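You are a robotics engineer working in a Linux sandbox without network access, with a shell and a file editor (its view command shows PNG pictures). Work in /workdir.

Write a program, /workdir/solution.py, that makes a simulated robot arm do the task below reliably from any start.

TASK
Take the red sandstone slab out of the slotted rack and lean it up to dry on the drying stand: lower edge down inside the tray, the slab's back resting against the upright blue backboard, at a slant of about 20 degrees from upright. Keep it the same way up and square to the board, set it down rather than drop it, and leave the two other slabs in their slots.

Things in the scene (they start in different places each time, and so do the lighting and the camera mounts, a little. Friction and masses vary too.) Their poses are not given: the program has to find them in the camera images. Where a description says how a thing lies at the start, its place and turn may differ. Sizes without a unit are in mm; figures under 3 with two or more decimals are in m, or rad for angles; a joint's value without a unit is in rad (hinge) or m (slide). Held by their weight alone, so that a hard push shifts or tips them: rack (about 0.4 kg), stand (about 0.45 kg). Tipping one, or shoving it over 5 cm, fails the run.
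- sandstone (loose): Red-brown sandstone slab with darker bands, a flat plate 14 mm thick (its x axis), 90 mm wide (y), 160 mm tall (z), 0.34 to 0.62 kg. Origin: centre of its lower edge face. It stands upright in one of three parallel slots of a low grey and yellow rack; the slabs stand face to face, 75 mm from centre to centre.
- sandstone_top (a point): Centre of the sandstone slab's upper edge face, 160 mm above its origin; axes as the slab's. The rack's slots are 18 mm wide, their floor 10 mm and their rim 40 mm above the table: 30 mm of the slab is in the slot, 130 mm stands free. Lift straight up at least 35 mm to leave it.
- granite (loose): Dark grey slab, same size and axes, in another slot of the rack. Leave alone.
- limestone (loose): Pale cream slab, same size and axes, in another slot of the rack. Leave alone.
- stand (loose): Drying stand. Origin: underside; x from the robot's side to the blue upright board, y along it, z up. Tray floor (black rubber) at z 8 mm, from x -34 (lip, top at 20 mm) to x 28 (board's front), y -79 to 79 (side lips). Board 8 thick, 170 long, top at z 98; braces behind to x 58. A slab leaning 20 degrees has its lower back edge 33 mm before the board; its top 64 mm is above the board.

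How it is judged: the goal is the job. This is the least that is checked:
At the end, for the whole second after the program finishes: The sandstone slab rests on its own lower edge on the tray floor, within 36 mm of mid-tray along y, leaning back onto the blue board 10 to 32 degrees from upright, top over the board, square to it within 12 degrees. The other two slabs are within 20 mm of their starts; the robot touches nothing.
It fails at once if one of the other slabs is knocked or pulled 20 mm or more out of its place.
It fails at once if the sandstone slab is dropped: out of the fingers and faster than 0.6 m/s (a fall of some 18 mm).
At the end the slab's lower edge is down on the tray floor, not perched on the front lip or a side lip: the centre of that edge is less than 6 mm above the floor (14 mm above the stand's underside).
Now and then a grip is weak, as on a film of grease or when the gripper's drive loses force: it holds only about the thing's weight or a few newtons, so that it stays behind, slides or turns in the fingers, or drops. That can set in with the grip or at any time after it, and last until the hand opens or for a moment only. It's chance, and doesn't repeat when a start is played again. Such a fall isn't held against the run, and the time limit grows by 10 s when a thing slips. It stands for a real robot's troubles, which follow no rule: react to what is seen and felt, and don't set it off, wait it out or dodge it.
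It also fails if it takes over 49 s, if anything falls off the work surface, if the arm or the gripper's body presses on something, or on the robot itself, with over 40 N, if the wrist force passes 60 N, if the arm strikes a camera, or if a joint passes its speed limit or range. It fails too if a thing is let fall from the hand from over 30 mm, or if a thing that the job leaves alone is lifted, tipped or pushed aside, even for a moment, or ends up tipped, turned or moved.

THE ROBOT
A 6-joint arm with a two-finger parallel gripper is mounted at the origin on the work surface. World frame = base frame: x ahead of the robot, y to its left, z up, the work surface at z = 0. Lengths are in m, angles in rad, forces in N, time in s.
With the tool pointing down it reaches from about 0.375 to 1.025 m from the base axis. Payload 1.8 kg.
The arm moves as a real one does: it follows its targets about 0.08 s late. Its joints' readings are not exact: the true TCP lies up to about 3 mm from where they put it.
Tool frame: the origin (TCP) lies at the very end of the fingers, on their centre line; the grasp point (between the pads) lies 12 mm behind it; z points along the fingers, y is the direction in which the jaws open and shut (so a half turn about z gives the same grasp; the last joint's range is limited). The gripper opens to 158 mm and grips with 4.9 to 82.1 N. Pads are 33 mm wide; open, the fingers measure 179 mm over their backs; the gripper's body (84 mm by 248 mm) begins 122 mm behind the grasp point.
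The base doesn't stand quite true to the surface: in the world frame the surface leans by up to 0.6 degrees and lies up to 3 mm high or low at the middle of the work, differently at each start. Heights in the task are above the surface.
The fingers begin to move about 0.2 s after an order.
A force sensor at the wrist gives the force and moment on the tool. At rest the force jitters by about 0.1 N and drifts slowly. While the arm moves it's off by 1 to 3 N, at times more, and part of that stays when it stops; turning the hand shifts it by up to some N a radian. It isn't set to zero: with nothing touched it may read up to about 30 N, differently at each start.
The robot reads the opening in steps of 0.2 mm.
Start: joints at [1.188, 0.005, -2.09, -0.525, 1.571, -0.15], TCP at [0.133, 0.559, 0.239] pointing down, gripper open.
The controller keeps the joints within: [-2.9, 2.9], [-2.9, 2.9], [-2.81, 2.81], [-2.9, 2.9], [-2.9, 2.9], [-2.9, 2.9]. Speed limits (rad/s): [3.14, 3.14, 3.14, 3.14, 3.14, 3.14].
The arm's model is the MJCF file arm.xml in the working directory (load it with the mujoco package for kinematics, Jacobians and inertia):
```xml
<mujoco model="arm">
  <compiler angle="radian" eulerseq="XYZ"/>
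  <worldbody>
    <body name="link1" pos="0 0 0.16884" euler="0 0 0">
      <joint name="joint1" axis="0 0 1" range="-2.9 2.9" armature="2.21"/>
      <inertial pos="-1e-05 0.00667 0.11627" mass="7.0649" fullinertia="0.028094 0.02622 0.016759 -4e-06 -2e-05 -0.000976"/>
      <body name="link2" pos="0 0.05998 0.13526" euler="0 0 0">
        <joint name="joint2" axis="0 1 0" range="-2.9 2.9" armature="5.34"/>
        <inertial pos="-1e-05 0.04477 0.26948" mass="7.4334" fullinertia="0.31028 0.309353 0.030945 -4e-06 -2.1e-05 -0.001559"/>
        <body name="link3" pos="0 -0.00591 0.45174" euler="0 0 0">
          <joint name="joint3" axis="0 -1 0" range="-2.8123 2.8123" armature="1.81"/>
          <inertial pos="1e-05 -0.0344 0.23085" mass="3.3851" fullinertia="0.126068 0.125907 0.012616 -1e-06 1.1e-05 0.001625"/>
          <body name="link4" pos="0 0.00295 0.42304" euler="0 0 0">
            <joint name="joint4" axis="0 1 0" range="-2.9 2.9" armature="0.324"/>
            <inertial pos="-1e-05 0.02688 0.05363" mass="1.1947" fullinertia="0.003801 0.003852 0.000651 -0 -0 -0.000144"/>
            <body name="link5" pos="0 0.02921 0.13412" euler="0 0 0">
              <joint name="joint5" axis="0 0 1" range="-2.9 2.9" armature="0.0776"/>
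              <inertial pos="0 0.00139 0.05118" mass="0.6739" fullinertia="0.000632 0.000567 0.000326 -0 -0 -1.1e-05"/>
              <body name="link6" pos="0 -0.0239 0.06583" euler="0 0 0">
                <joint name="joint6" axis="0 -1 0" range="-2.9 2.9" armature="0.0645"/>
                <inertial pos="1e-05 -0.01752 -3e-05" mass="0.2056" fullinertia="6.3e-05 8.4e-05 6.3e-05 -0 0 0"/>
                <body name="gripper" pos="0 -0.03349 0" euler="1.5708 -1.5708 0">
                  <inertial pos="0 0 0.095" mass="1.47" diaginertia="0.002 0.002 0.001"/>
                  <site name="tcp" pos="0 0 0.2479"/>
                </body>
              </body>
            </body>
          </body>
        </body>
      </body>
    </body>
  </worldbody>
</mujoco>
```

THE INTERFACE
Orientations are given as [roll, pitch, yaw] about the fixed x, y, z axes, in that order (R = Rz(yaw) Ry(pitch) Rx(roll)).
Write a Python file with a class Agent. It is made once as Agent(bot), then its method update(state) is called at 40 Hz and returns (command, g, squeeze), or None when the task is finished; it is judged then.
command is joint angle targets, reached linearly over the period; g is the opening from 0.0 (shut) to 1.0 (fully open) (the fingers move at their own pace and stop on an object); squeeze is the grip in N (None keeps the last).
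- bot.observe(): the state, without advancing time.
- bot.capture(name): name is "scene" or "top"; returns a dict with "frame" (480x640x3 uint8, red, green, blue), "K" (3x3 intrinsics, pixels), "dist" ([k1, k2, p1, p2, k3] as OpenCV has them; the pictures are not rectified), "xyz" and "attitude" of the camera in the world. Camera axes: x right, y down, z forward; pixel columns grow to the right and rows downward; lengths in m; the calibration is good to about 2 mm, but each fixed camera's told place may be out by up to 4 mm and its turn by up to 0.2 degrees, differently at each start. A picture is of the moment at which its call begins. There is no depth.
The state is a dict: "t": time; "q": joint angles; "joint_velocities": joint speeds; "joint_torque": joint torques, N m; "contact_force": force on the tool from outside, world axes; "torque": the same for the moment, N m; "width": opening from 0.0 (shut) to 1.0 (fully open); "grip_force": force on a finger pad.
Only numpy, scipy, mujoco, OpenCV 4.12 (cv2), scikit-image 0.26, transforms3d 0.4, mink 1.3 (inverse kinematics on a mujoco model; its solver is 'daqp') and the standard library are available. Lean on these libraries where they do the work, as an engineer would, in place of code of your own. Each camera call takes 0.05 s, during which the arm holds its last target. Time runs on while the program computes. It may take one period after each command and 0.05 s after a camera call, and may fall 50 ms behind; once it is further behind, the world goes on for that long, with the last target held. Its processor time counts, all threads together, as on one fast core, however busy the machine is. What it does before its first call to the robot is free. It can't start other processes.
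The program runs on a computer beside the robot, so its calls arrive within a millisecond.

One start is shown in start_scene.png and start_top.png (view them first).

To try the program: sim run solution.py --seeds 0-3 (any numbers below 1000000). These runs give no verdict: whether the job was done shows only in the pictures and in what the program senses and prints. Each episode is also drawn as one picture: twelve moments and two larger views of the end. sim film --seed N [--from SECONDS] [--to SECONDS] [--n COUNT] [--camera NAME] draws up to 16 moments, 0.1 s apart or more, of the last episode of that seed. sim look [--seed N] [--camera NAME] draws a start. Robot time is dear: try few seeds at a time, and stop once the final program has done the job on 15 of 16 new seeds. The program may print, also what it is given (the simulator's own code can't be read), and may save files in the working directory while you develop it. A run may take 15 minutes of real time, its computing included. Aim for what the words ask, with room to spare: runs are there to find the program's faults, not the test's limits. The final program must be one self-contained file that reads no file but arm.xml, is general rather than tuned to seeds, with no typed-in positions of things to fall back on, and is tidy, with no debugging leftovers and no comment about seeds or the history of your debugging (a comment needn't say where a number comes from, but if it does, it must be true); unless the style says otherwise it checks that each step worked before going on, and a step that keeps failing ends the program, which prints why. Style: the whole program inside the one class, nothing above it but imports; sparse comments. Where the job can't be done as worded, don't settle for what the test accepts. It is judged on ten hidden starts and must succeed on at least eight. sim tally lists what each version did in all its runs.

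View /workdir/start_scene.png

View /workdir/start_top.png

```bash
cd /workdir; ls -la; cat arm.xml | head -5; sim --help; nproc
```

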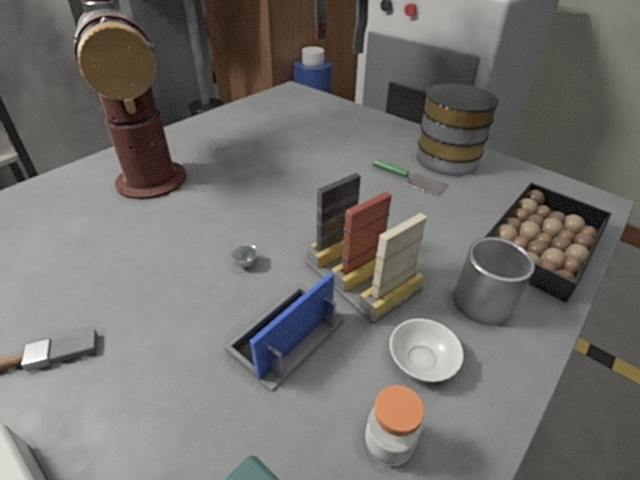

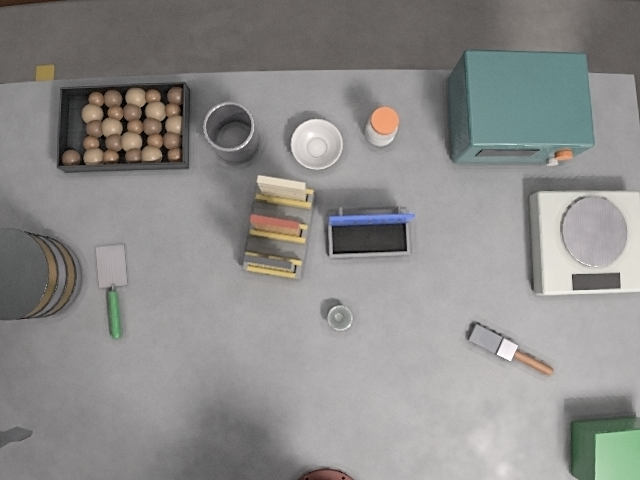

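```text
total 788
drwxr-xr-x  3 agent agent   4096 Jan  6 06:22 .
drwxr-xr-x 23 root  root    4096 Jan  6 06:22 ..
-rw-r--r--  1 agent agent   2087 Jan  1  1970 arm.xml
drwxr-xr-x  2 agent agent   4096 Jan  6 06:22 pics
-rw-r--r--  1 agent agent 416796 Jan  1  1970 start_scene.png
-rw-r--r--  1 agent agent 370279 Jan  1  1970 start_top.png
<mujoco model="arm">
  <compiler angle="radian" eulerseq="XYZ"/>
  <worldbody>
    <body name="link1" pos="0 0 0.16884" euler="0 0 0">
      <joint name="joint1" axis="0 0 1" range="-2.9 2.9" armature="2.21"/>
usage: sim [-h] {run,look,film,tally} ...

positional arguments:
  {run,look,film,tally}

options:
  -h, --help            show this help message and exit
4
```

```bash
cd /workdir; for c in run look film tally; do sim $c --help; done; for s in 1 2 3 4 5 6; do sim look --seed $s; done; ls pics
```

```text
usage: sim run [-h] [--seeds SEEDS] [--film] program

positional arguments:
  program

options:
  -h, --help     show this help message and exit
  --seeds SEEDS
  --film
usage: sim look [-h] [--seed SEED] [--camera CAMERA]

options:
  -h, --help       show this help message and exit
  --seed SEED
  --camera CAMERA
usage: sim film [-h] [--seed SEED] [--from START] [--to STOP] [--n N]
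                [--camera CAMERA]

options:
  -h, --help       show this help message and exit
  --seed SEED
  --from START
  --to STOP
  --n N
  --camera CAMERA
usage: sim tally [-h] [program]

positional arguments:
  program

options:
  -h, --help  show this help message and exit
picture: /workdir/pics/look_1.png
picture: /workdir/pics/look_2.png
picture: /workdir/pics/look_3.png
picture: /workdir/pics/look_4.png
picture: /workdir/pics/look_5.png
picture: /workdir/pics/look_6.png
look_1.png
look_2.png
look_3.png
look_4.png
look_5.png
look_6.png
```

```bash
cd /workdir; python -c "
import cv2,numpy as np
ims=[cv2.imread(f'pics/look_{i}.png') for i in range(1,7)]
print([i.shape for i in ims])
cv2.imwrite('pics/m.png',np.vstack([np.hstack(ims[:2]),np.hstack(ims[2:4]),np.hstack(ims[4:])]))"
```

View /workdir/pics/m.png

```text
[(480, 640, 3), (480, 640, 3), (480, 640, 3), (480, 640, 3), (480, 640, 3), (480, 640, 3)]
```

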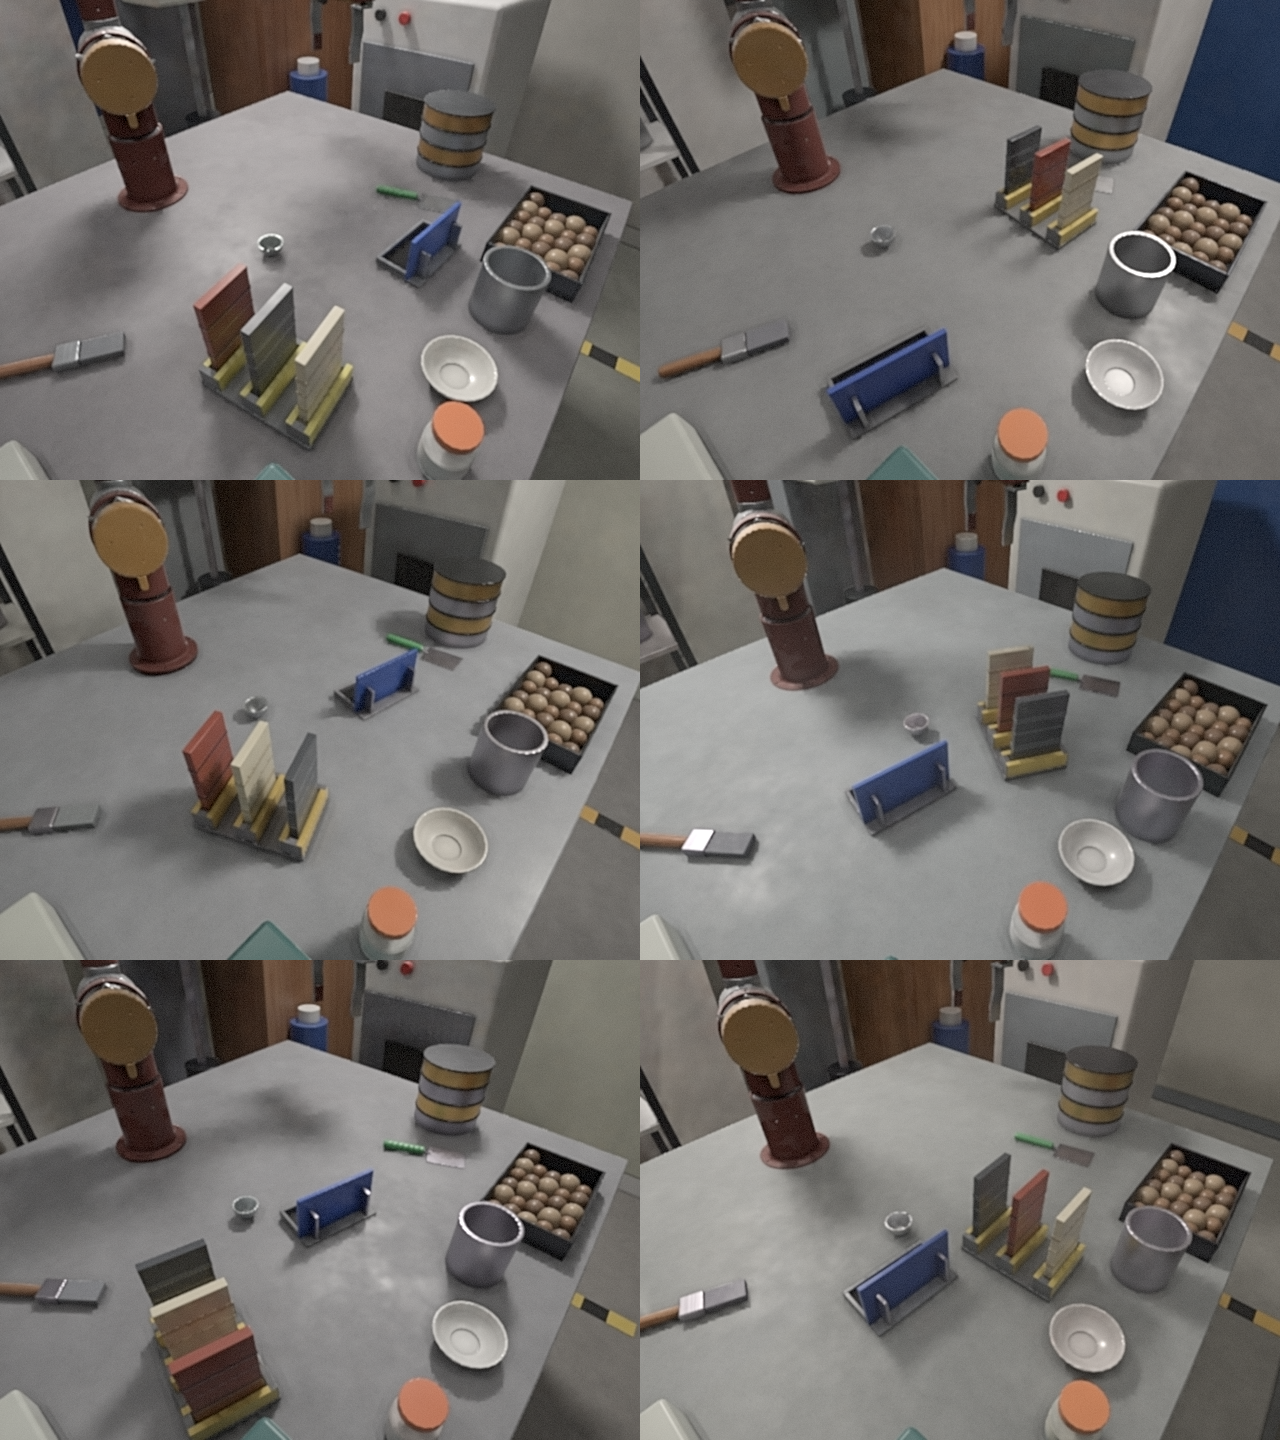

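```bash
cd /workdir; mkdir -p dev data; cat > dev/grab.py <<'E'
import pickle, time, numpy as np
class Agent:
    def __init__(s, bot): s.bot=bot
    def update(s, st):
        d={n:[s.bot.capture(n) for _ in range(2)] for n in ('scene','top')}
        d['st']=st
        pickle.dump(d,open('/workdir/data/g_%d.pkl'%(time.time()*1000),'wb'))
        print(st, {n:{k:v for k,v in d[n][0].items() if k!='frame'} for n in ('scene','top')})
        return None
E
time sim run dev/grab.py --seeds 0-11 | cut -c1-1600 | head -30; ls data
```

```text
seed 0: ran (1.5 s)
  peaks (forces smoothed over 0.04 s; joint_speed as a share of its limit): {'wrist_N': 2.55, 'joint_speed': 0.01}
  printed:
    {'t': 0.0, 'q': array([ 1.1875735 ,  0.01013129, -2.09939229, -0.51915606,  1.57088013,
           -0.15050851]), 'joint_velocities': array([-0.004638  ,  0.01632478, -0.03035971,  0.02226011, -0.00643676,
            0.00038916]), 'joint_torque': array([ 5.08666698e-02, -2.46764470e+01,  2.38844493e+01, -5.36870295e+00,
           -1.49292959e-02,  2.60002388e-02]), 'contact_force': array([ 2.22053875,  4.10345777, -6.8628032 ]), 'torque': array([ 0.11119088, -0.13661631, -0.04440227]), 'grip_force': 0.0, 'width': 1.000418039016975} {'scene': {'K': array([[399.14659345,   0.        , 323.04163606],
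           [  0.        , 399.14659345, 239.78320892],
           [  0.        ,   0.        ,   1.        ]]), 'dist': array([-0.05561771,  0.        ,  0.        ,  0.        ,  0.        ]), 'xyz': array([ 0.85873484, -0.35913075,  0.57454852]), 'attitude': array([-2.32048247, -0.00492768,  0.72184666])}, 'top': {'K': array([[593.70816631,   0.        , 321.97178934],
           [  0.        , 593.70816631, 245.0669408 ],
           [  0.        ,   0.        ,   1.        ]]), 'dist': array([-0.1566542,  0.       ,  0.       ,  0.       ,  0.       ]), 'xyz': array([ 0.46925113, -0.00377243,  1.26070037]), 'attitude': array([-3.07512036,  0.00323278, -1.57673028])}}
seed 1: ran (1.5 s)
  peaks (forces smoothed over 0.04 s; joint_speed as a share of its limit): {'wrist_N': 0.13, 'joint_speed': 0.0}
  printed:
    {'t': 0.0, 'q': array([ 1.18761229,  0.00551972, -2.0905028 , -0.51832653,  1.57089226,
           -0.15049924]), 'joint_velocities': array([-2.92984334e-03,  2.93958398e-05,  4.91136507e-04, -1.03326985e-03,
           -3.43880587e-03,  7.07417819e-04]), 'joint_torque': array([ -0.16592923, -38.00101701,  31.08542014,  -5.57139004,
             0.04539376,   0.06009749]), 'contact_force': array([ 0.56564831, -4.02917361, -1.77282953]), 'torque': array([-0.03420949,  0.02007505, -0.03709947]), 'grip_force': 0.0, 'width': 1.000418039016975} {'scene': {'K': array([[399.14659345,   0.        , 323.04163606],
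           [  0.        , 399.14659345, 239.78320892],
           [  0.        ,   0.        ,   1.        ]]), 'dist': array([-0.05561771,  0.        ,  0.        ,  0.        ,  0.        ]), 'xyz': array([ 0.86499564, -0.37763221,  0.53491782]), 'attitude': array([-2.25527528e+00, -8.97657906e-05,  6.90877786e-01])}, 'top': {'K': array([[593.70816631,   0.        , 321.97178934],
           [  0.        , 593.70816631, 245.0669408 ],
           [  0.        ,   0.        ,   1.        ]]), 'dist': array([-0.1566542,  0.       ,  0.       ,  0.       ,  0.       ]), 'xyz': array([0.46461254, 0.01376472, 1.28124976]), 'attitude': array([-3.07342971e+00,  2.04005786e-04, -1.59101965e+00])}}
seed 2: ran (1.5 s)
  peaks (forces smoothed over 0.04 s; joint_speed as a share of its limit): {'wrist_N': 2.54, 'joint_speed': 0.01}
  printed:
    {'t': 0.0, 'q': array([ 1.18755666,  0.01014864, -2.09938368, -0.51915919,  1.57086192,
           -0.15049904]), 'joint_velocities': array([-0.00518509,  0.01630619, -0.02802393,  0.02331341, -0.00510843,
           -0.00040123]), 'joint_torque': array([ 1.06393820e-01, -2.48881061e+01,  2.38552718e+01, -5.36687567e+00,
           -6.50441732e-03, -4.61669791e-02]), 'contact_force': array([-0.1674939 , -1.43898401, -5.92066962]), 'torque': array([ 0.04037192,  0.08654948, -0.02039224]), 'grip_force': 0.0, 'width': 1.000418039016975} {'scene': {'K': array([[399.14659345,   0.        , 323.04163606],
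           [  0.        , 399.14659345, 239.78320892],
g_1799216698453.pkl
g_1799216698469.pkl
g_1799216698556.pkl
g_1799216700742.pkl
g_1799216707042.pkl
g_1799216707260.pkl
g_1799216707267.pkl
g_1799216712285.pkl

real	0m23.313s
user	0m0.074s
sys	0m0.023s
```

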